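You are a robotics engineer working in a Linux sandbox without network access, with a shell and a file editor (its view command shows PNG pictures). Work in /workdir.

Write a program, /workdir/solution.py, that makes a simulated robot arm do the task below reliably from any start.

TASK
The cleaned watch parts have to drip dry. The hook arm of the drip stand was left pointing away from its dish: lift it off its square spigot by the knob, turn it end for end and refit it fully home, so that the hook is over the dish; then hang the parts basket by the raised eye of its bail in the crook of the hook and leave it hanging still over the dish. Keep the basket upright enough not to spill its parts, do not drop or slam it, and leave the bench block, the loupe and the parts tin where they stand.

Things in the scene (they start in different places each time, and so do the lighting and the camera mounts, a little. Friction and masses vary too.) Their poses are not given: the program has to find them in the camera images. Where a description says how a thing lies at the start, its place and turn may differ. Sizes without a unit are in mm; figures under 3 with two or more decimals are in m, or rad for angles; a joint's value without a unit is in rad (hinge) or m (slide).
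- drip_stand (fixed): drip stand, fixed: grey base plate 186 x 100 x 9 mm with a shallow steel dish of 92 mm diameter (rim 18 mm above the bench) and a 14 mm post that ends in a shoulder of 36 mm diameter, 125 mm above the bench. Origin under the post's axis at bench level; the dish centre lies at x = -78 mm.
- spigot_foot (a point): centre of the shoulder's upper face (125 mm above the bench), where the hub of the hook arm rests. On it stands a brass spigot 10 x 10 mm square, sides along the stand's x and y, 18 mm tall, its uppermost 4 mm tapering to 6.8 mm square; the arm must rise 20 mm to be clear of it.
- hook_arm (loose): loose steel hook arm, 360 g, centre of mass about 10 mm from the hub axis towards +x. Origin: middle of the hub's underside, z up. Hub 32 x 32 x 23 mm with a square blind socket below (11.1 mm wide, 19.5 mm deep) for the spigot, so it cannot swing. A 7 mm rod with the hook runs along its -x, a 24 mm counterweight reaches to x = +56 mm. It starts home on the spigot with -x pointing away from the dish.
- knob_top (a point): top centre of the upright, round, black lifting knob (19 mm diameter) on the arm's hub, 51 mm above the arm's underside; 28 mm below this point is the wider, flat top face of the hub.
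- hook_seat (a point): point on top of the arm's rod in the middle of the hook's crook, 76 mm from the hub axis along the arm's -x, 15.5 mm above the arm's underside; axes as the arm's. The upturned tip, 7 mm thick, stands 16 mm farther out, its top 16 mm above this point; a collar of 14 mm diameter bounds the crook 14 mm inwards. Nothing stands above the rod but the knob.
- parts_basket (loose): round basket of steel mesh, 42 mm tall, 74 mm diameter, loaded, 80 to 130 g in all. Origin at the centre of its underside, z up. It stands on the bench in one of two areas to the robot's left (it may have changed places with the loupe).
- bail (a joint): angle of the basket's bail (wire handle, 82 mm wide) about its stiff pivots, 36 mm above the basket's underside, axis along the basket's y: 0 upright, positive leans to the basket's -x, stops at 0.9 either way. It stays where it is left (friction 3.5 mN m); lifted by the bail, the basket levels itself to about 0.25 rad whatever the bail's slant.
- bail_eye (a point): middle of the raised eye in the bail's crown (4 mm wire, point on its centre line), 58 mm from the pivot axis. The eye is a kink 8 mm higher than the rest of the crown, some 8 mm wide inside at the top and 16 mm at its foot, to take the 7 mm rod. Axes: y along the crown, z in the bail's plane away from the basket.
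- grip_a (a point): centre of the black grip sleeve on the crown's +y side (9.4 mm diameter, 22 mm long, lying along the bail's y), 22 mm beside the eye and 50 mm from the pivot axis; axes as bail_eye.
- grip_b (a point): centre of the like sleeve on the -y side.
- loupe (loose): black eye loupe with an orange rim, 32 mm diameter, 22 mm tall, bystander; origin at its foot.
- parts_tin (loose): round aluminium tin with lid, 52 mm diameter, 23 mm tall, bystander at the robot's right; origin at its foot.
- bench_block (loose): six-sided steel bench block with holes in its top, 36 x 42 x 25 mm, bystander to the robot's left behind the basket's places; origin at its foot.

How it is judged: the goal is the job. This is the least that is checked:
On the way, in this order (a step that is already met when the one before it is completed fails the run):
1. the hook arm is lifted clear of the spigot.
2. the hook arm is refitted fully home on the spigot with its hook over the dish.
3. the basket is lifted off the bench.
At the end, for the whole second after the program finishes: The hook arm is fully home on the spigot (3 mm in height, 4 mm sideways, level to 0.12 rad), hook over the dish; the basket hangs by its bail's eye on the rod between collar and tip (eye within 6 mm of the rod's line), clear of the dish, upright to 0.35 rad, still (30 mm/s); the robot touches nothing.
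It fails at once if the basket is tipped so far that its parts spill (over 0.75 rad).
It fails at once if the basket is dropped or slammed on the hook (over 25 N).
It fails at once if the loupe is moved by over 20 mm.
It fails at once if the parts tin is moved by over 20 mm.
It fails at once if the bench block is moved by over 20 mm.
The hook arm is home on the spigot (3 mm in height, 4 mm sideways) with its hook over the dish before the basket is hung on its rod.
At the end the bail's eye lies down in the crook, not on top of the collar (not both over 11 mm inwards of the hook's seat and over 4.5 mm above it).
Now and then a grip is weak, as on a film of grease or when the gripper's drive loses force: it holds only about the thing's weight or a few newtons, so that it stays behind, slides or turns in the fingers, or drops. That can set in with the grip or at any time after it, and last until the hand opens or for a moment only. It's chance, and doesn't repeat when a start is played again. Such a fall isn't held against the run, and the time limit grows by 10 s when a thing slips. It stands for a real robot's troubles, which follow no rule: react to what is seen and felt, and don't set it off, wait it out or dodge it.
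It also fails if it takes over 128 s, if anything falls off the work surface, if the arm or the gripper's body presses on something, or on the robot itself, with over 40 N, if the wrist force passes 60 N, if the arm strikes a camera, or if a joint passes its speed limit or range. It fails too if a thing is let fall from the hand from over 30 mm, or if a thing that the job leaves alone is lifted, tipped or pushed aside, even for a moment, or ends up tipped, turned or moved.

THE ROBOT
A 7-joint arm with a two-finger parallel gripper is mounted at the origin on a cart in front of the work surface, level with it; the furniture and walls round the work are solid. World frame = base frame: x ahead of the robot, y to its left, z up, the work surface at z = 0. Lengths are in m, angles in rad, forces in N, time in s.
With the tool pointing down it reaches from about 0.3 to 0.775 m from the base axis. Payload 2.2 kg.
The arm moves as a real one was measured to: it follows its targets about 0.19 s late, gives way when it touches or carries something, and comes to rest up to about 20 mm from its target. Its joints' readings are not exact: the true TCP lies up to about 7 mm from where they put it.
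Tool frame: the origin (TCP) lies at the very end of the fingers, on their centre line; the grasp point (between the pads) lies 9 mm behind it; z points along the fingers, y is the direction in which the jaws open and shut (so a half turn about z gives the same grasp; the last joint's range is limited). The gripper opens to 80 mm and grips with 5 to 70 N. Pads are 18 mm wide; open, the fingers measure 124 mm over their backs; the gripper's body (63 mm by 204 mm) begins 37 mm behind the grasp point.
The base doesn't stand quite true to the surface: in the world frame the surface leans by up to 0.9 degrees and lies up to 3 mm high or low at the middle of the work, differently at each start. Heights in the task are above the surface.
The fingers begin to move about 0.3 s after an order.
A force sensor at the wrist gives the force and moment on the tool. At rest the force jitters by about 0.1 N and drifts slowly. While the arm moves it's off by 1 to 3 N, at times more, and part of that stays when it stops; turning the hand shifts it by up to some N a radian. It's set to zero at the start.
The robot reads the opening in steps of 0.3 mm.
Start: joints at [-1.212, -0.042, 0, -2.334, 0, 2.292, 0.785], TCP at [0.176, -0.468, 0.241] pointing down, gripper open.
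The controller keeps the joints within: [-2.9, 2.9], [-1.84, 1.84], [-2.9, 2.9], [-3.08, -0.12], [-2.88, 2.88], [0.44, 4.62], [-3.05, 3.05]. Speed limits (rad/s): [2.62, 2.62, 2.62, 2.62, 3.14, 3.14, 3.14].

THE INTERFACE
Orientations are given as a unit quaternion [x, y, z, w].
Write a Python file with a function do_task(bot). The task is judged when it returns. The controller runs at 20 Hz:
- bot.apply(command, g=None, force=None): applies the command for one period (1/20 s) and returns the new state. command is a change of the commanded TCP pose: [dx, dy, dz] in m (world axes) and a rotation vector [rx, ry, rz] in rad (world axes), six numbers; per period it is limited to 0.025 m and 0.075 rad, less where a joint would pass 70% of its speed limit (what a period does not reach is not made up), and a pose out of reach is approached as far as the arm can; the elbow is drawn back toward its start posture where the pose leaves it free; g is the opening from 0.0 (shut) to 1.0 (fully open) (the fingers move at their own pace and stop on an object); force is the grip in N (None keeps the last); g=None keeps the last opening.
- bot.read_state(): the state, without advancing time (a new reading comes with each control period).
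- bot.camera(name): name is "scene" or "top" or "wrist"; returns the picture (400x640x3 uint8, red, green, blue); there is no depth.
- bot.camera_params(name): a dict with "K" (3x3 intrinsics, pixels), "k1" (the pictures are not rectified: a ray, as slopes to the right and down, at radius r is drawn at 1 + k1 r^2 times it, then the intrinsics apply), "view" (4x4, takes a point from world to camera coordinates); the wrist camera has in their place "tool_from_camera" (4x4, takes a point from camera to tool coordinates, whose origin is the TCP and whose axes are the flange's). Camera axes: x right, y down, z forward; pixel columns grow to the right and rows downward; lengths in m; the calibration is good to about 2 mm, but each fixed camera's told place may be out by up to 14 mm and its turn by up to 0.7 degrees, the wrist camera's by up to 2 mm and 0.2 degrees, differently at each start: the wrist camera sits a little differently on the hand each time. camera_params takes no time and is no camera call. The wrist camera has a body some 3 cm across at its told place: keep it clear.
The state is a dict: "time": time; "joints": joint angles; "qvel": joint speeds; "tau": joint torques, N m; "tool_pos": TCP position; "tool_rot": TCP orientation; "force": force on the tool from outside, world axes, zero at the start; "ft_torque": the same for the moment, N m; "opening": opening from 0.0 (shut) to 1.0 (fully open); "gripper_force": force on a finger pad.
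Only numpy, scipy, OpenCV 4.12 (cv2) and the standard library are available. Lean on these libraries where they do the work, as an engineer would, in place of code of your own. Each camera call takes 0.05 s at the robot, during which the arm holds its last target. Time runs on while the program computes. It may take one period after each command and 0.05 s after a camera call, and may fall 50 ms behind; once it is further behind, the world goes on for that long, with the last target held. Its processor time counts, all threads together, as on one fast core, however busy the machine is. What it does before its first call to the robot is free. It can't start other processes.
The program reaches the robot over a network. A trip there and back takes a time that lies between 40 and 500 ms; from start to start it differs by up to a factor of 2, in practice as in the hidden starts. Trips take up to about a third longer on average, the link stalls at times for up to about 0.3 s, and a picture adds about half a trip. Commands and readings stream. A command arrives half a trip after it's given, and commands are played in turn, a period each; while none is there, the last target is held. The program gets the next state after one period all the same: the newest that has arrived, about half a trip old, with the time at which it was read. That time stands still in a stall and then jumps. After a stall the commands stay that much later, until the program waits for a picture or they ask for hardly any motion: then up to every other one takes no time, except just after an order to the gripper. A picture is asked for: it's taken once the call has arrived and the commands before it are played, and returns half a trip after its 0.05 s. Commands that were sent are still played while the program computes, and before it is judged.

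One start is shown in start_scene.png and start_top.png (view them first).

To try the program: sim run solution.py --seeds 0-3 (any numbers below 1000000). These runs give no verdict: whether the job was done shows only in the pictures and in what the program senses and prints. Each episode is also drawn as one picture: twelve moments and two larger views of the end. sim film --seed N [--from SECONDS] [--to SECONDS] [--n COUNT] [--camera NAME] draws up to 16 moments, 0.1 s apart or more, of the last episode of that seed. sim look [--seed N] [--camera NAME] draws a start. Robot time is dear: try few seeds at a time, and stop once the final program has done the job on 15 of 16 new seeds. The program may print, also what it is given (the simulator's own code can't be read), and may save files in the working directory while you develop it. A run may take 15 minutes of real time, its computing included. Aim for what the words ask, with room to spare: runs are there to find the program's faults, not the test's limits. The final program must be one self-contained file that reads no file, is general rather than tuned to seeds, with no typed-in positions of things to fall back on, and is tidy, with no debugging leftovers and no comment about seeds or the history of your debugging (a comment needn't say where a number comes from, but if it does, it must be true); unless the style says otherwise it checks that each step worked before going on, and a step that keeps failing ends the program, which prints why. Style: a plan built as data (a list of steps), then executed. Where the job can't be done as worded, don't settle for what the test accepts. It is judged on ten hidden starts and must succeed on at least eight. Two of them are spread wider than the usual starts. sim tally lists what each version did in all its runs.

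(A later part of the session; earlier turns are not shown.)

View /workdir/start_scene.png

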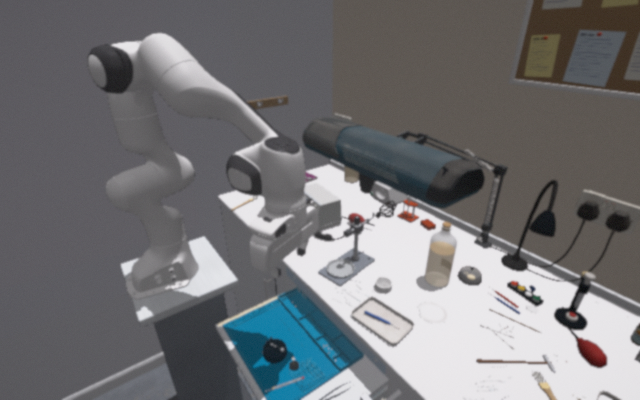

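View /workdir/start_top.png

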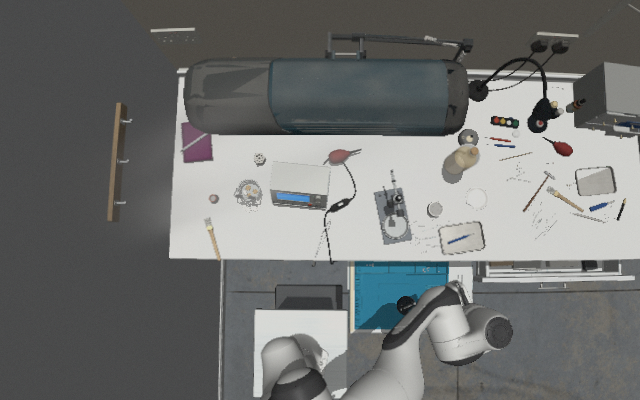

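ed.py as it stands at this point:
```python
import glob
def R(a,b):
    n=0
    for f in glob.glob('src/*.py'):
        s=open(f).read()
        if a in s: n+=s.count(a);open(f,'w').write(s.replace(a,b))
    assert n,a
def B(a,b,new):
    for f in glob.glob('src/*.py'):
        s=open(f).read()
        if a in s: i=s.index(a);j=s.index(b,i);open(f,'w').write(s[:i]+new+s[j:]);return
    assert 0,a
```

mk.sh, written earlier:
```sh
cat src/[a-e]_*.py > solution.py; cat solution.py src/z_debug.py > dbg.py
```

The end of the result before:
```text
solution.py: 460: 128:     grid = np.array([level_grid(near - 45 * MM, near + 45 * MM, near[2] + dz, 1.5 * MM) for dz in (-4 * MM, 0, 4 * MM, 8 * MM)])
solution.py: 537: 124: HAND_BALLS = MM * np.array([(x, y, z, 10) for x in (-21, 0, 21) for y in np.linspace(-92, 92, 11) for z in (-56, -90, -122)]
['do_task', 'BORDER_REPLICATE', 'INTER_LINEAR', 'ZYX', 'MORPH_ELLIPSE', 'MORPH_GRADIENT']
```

```bash
cd /workdir; cat > e4.py <<'E'
from ed import *
R('''    grid = np.array([level_grid(near - 45 * MM, near + 45 * MM, near[2] + dz, 1.5 * MM) for dz in (-4 * MM, 0, 4 * MM, 8 * MM)])
''','''    heights = near[2] + MM * np.array([-4, 0, 4, 8])
    grid = np.array([level_grid(near - 45 * MM, near + 45 * MM, z, 1.5 * MM) for z in heights])
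''')
R('''np.linspace(-92, 92, 11) for z in (-56''','''np.linspace(-92, 92, 11)
                            for z in (-56''')
E
python3 e4.py; sh mk.sh; sim run solution.py --seeds 200-207 | cut -c1-200
```

```text
seed 200: ran (72.09 s, 2.53 s of it while the program computed)
  peaks (forces smoothed over 0.04 s; joint_speed as a share of its limit): {'wrist_N': 6.16, 'joint_speed': 0.37}
  printed:
    Done: the hook arm is turned and the basket hangs over the dish.
seed 201: ran (75.16 s, 2.53 s of it while the program computed)
  peaks (forces smoothed over 0.04 s; joint_speed as a share of its limit): {'wrist_N': 8.16, 'joint_speed': 0.35}
  printed:
    Done: the hook arm is turned and the basket hangs over the dish.
seed 202: ran (81.43 s, 3.53 s of it while the program computed)
  peaks (forces smoothed over 0.04 s; joint_speed as a share of its limit): {'wrist_N': 5.51, 'joint_speed': 0.35}
  printed:
    72.6 s, lower the basket: the basket is not seen in the fingers
    Done: the hook arm is turned and the basket hangs over the dish.
seed 203: ran (77.03 s, 3.48 s of it while the program computed)
  peaks (forces smoothed over 0.04 s; joint_speed as a share of its limit): {'wrist_N': 5.24, 'joint_speed': 0.36}
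  printed:
    Done: the hook arm is turned and the basket hangs over the dish.
seed 204: ran (68.71 s, 3.4 s of it while the program computed)
  peaks (forces smoothed over 0.04 s; joint_speed as a share of its limit): {'wrist_N': 5.15, 'joint_speed': 0.41}
  printed:
    Done: the hook arm is turned and the basket hangs over the dish.
seed 205: ran (85.83 s, 3.2 s of it while the program computed)
  peaks (forces smoothed over 0.04 s; joint_speed as a share of its limit): {'wrist_N': 9.17, 'joint_speed': 0.35}
  printed:
    Done: the hook arm is turned and the basket hangs over the dish.
seed 206: ran (79.37 s, 4.75 s of it while the program computed)
  peaks (forces smoothed over 0.04 s; joint_speed as a share of its limit): {'wrist_N': 5.2, 'joint_speed': 0.35}
  printed:
    Done: the hook arm is turned and the basket hangs over the dish.
seed 207: ran (70.26 s, 3.39 s of it while the program computed)
  peaks (forces smoothed over 0.04 s; joint_speed as a share of its limit): {'wrist_N': 7.67, 'joint_speed': 0.35}
  printed:
    Done: the hook arm is turned and the basket hangs over the dish.
seed 200 drawn, picture: /workdir/pics/film_57_200.png
seed 201 drawn, picture: /workdir/pics/film_57_201.png
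seed 202 drawn, picture: /workdir/pics/film_57_202.png
seed 203 drawn, picture: /workdir/pics/film_57_203.png
seed 204 drawn, picture: /workdir/pics/film_57_204.png
seed 205 drawn, picture: /workdir/pics/film_57_205.png
seed 206 drawn, picture: /workdir/pics/film_57_206.png
seed 207 drawn, picture: /workdir/pics/film_57_207.png
8 run
```

```bash
cd /workdir; cat > ends.py <<'E'
import cv2,glob,sys,os,numpy as np
I=[]
for s in range(int(sys.argv[1]),int(sys.argv[2])+1):
    im=cv2.imread(max(glob.glob(f'pics/film_*_{s}.png'),key=os.path.getmtime))[675:,:600].copy();cv2.putText(im,str(s),(500,30),0,1,(0,0,255),2);I.append(im)
I+=[I[0]*0]*(-len(I)%3);cv2.imwrite('m.png',np.vstack([np.hstack(I[i:i+3]) for i in range(0,len(I),3)]))
E
python3 ends.py 200 207; sim film --seed 202 --from 68 --to 77 --n 12 --camera wrist; sim tally | tail -6
```

View /workdir/m.png

```text
picture: /workdir/pics/part_7_202.png
version 10, dbg.py: 4 runs, on seeds 29,38,48,51; peak wrist force 0 N, highest fall 0 mm, largest shift of a thing to be left alone 0 mm
version 11, dbg.py: 10 runs, on seeds 29,38,48,51,100-105; peak wrist force 8 N, highest fall 0 mm, largest shift of a thing to be left alone 0 mm
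version 12, flt.py: 5 runs, on seeds 100-103,105; peak wrist force 7 N, highest fall 30 mm, largest shift of a thing to be left alone 0 mm
version 13, flt.py: 5 runs, on seeds 100-103,105; peak wrist force 18 N, highest fall 692 mm, largest shift of a thing to be left alone 0 mm
version 14, flt.py: 4 runs, on seeds 100-102,105; peak wrist force 6 N, highest fall 56 mm, largest shift of a thing to be left alone 0 mm
version 15, solution.py as it stands: 8 runs, on seeds 200-207; peak wrist force 9 N, highest fall 0 mm, largest shift of a thing to be left alone 0 mm
```

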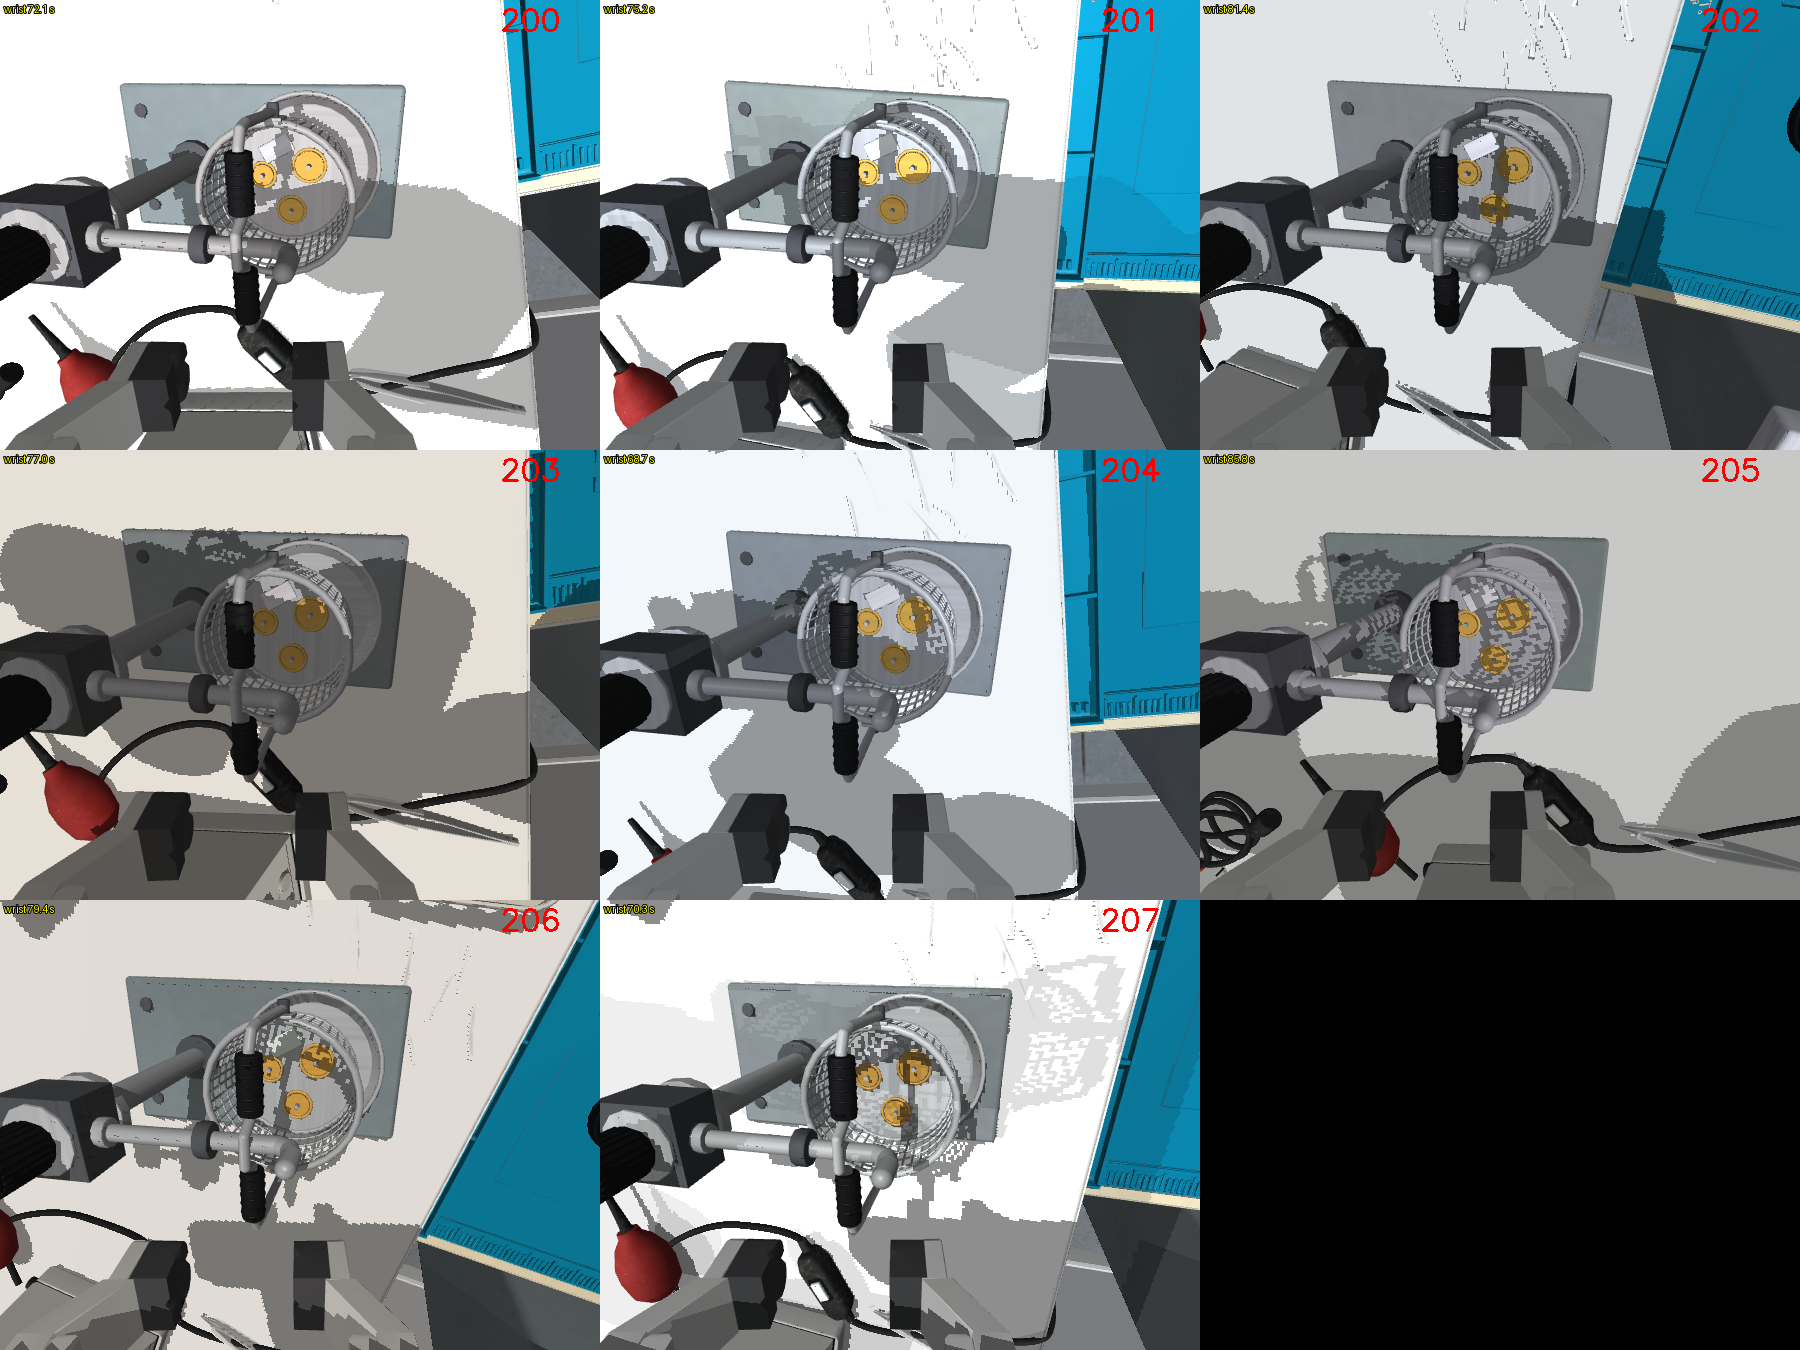

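View /workdir/pics/part_7_202.png

```bash
cd /workdir; sim run solution.py --seeds 208-215 | grep -v drawn | cut -c1-200; python3 ends.py 208 215; sim tally | tail -1
```

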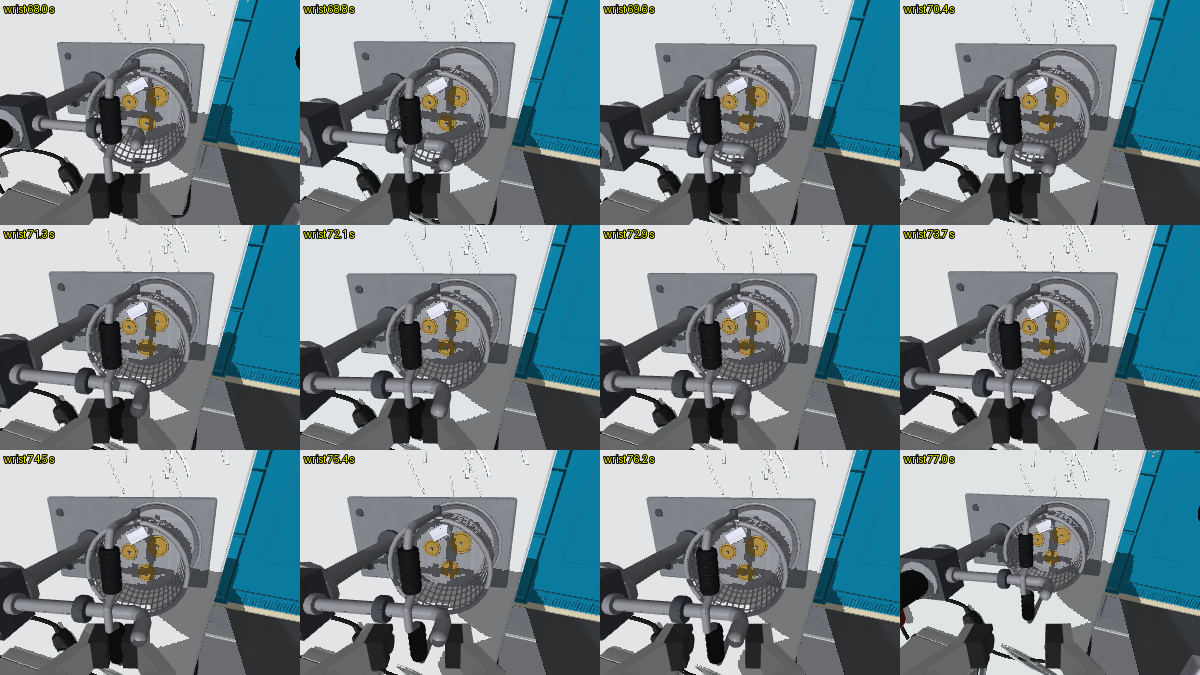

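```text
seed 208: ran (77.9 s, 3.25 s of it while the program computed)
  peaks (forces smoothed over 0.04 s; joint_speed as a share of its limit): {'wrist_N': 6.12, 'joint_speed': 0.35}
  printed:
    Done: the hook arm is turned and the basket hangs over the dish.
seed 209: ran (102.91 s, 2.46 s of it while the program computed)
  peaks (forces smoothed over 0.04 s; joint_speed as a share of its limit): {'wrist_N': 7.67, 'joint_speed': 0.28}
  printed:
    36.6 s, lift the arm off the spigot: the hook arm does not go down on the spigot
    57.5 s, lift the arm off the spigot: the hook arm does not go down on the spigot
    80.4 s, lift the arm off the spigot: the hook arm does not go down on the spigot
    101.2 s, lift the arm off the spigot: the hook arm does not go down on the spigot
    Giving up: 'lift the arm off the spigot' failed 4 times.
seed 210: ran (84.04 s, 3.27 s of it while the program computed)
  peaks (forces smoothed over 0.04 s; joint_speed as a share of its limit): {'wrist_N': 5.14, 'joint_speed': 0.35}
  printed:
    Done: the hook arm is turned and the basket hangs over the dish.
seed 211: ran (73.72 s, 3.13 s of it while the program computed)
  peaks (forces smoothed over 0.04 s; joint_speed as a share of its limit): {'wrist_N': 6.43, 'joint_speed': 0.35}
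  printed:
    Done: the hook arm is turned and the basket hangs over the dish.
seed 212: ran (85.4 s, 2.92 s of it while the program computed)
  peaks (forces smoothed over 0.04 s; joint_speed as a share of its limit): {'wrist_N': 7.71, 'joint_speed': 0.35}
  printed:
    76.2 s, lower the basket: the basket is not seen in the fingers
    Done: the hook arm is turned and the basket hangs over the dish.
seed 213: ran (86.49 s, 2.73 s of it while the program computed)
  peaks (forces smoothed over 0.04 s; joint_speed as a share of its limit): {'wrist_N': 5.24, 'joint_speed': 0.35}
  printed:
    Done: the hook arm is turned and the basket hangs over the dish.
seed 214: ran (74.48 s, 2.9 s of it while the program computed)
  peaks (forces smoothed over 0.04 s; joint_speed as a share of its limit): {'wrist_N': 5.36, 'joint_speed': 0.35}
  printed:
    66.7 s, lower the basket: the basket is not seen in the fingers
    Done: the hook arm is turned and the basket hangs over the dish.
seed 215: ran (74.58 s, 3.81 s of it while the program computed)
  peaks (forces smoothed over 0.04 s; joint_speed as a share of its limit): {'wrist_N': 7.2, 'joint_speed': 0.34}
  printed:
    65.8 s, lower the basket: the basket is not seen in the fingers
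    67.2 s, lower the basket: the basket is not seen in the fingers
    Done: the hook arm is turned and the basket hangs over the dish.
8 run
version 15, solution.py as it stands: 16 runs, on seeds 200-215; peak wrist force 9 N, highest fall 0 mm, largest shift of a thing to be left alone 0 mm
```

```bash
cd /workdir; sim film --seed 209 --from 8 --to 23 --n 16 --camera wrist; cp $(ls -t pics/part_*_209.png | head -1) m2.png
```

View /workdir/m.png

View /workdir/m2.png

```text
picture: /workdir/pics/part_8_209.png
```

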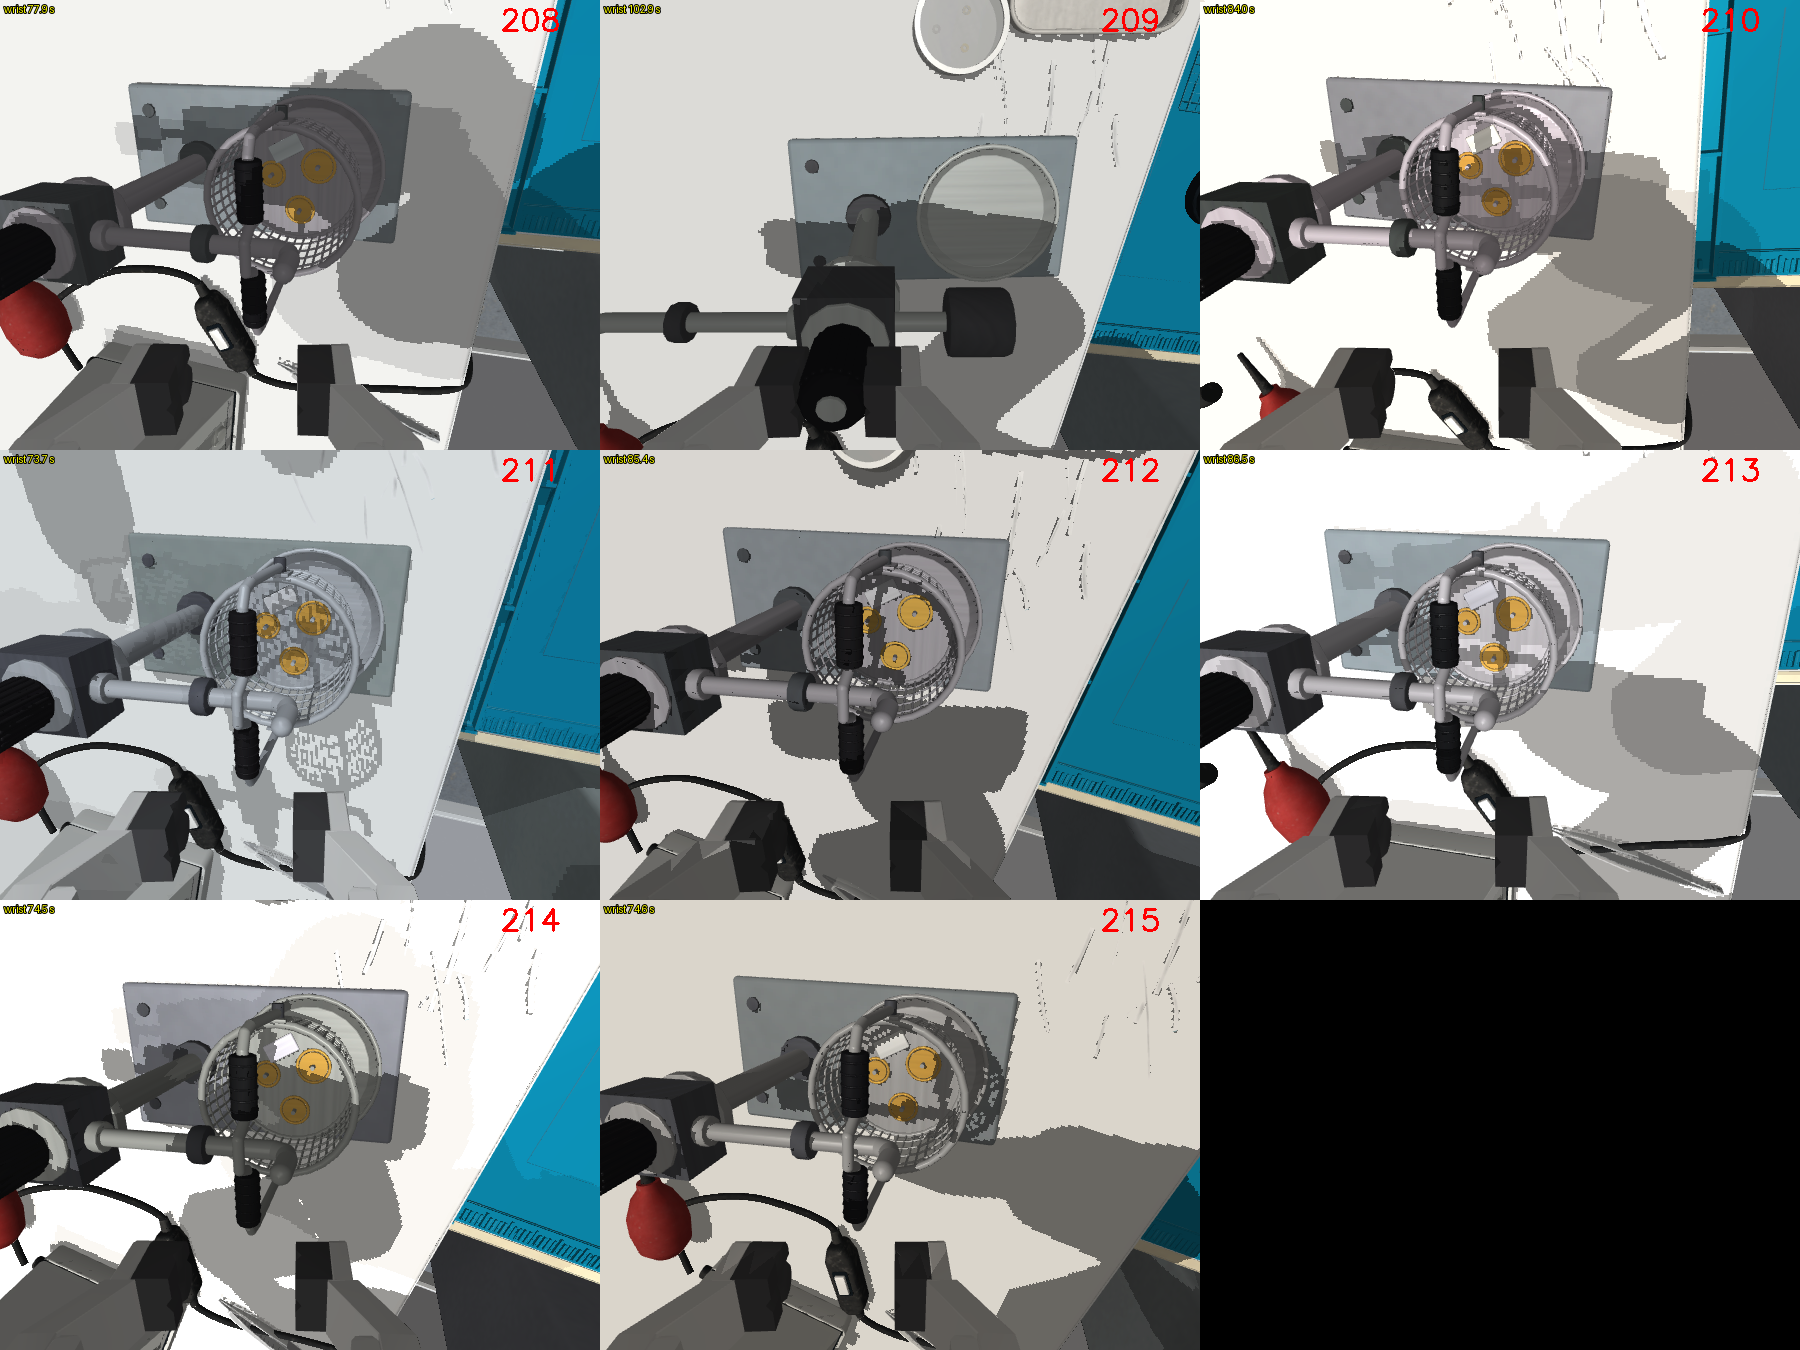

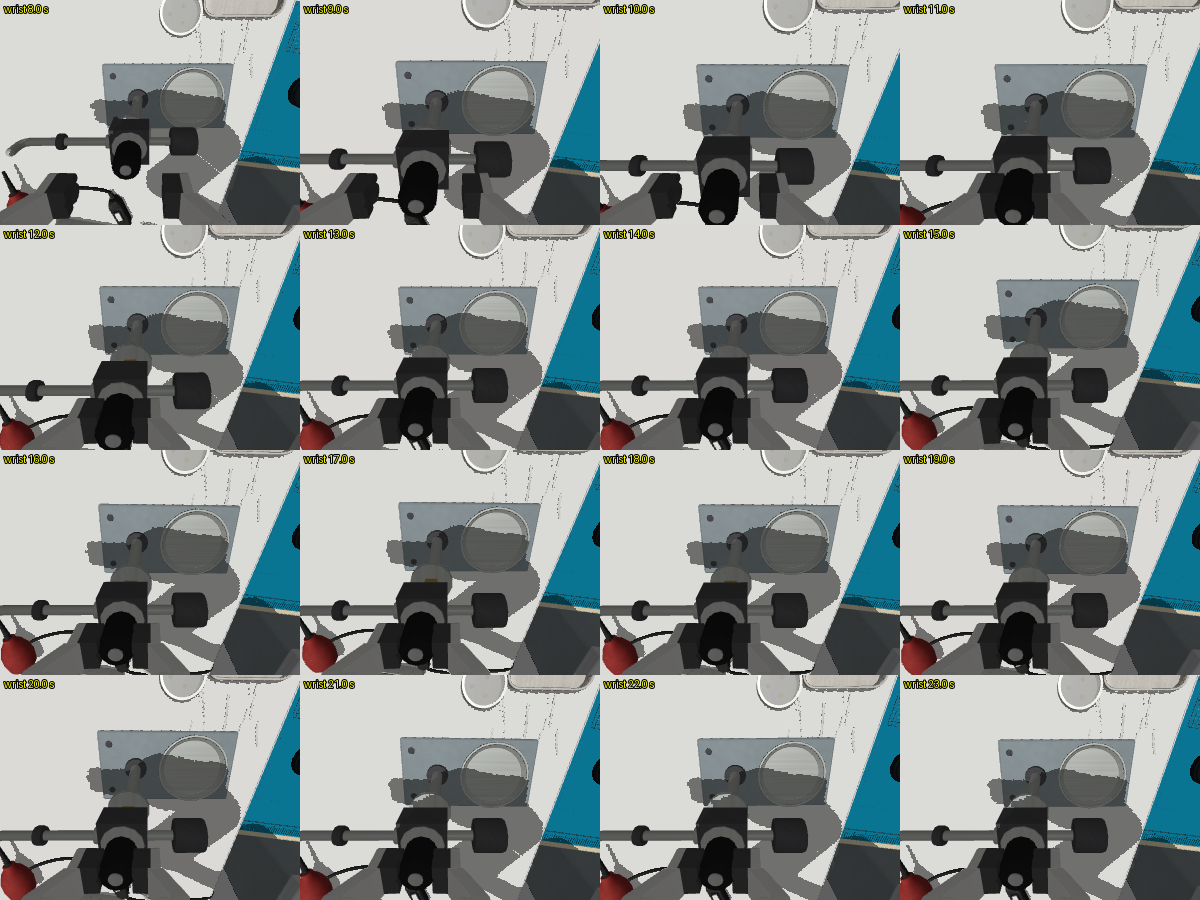

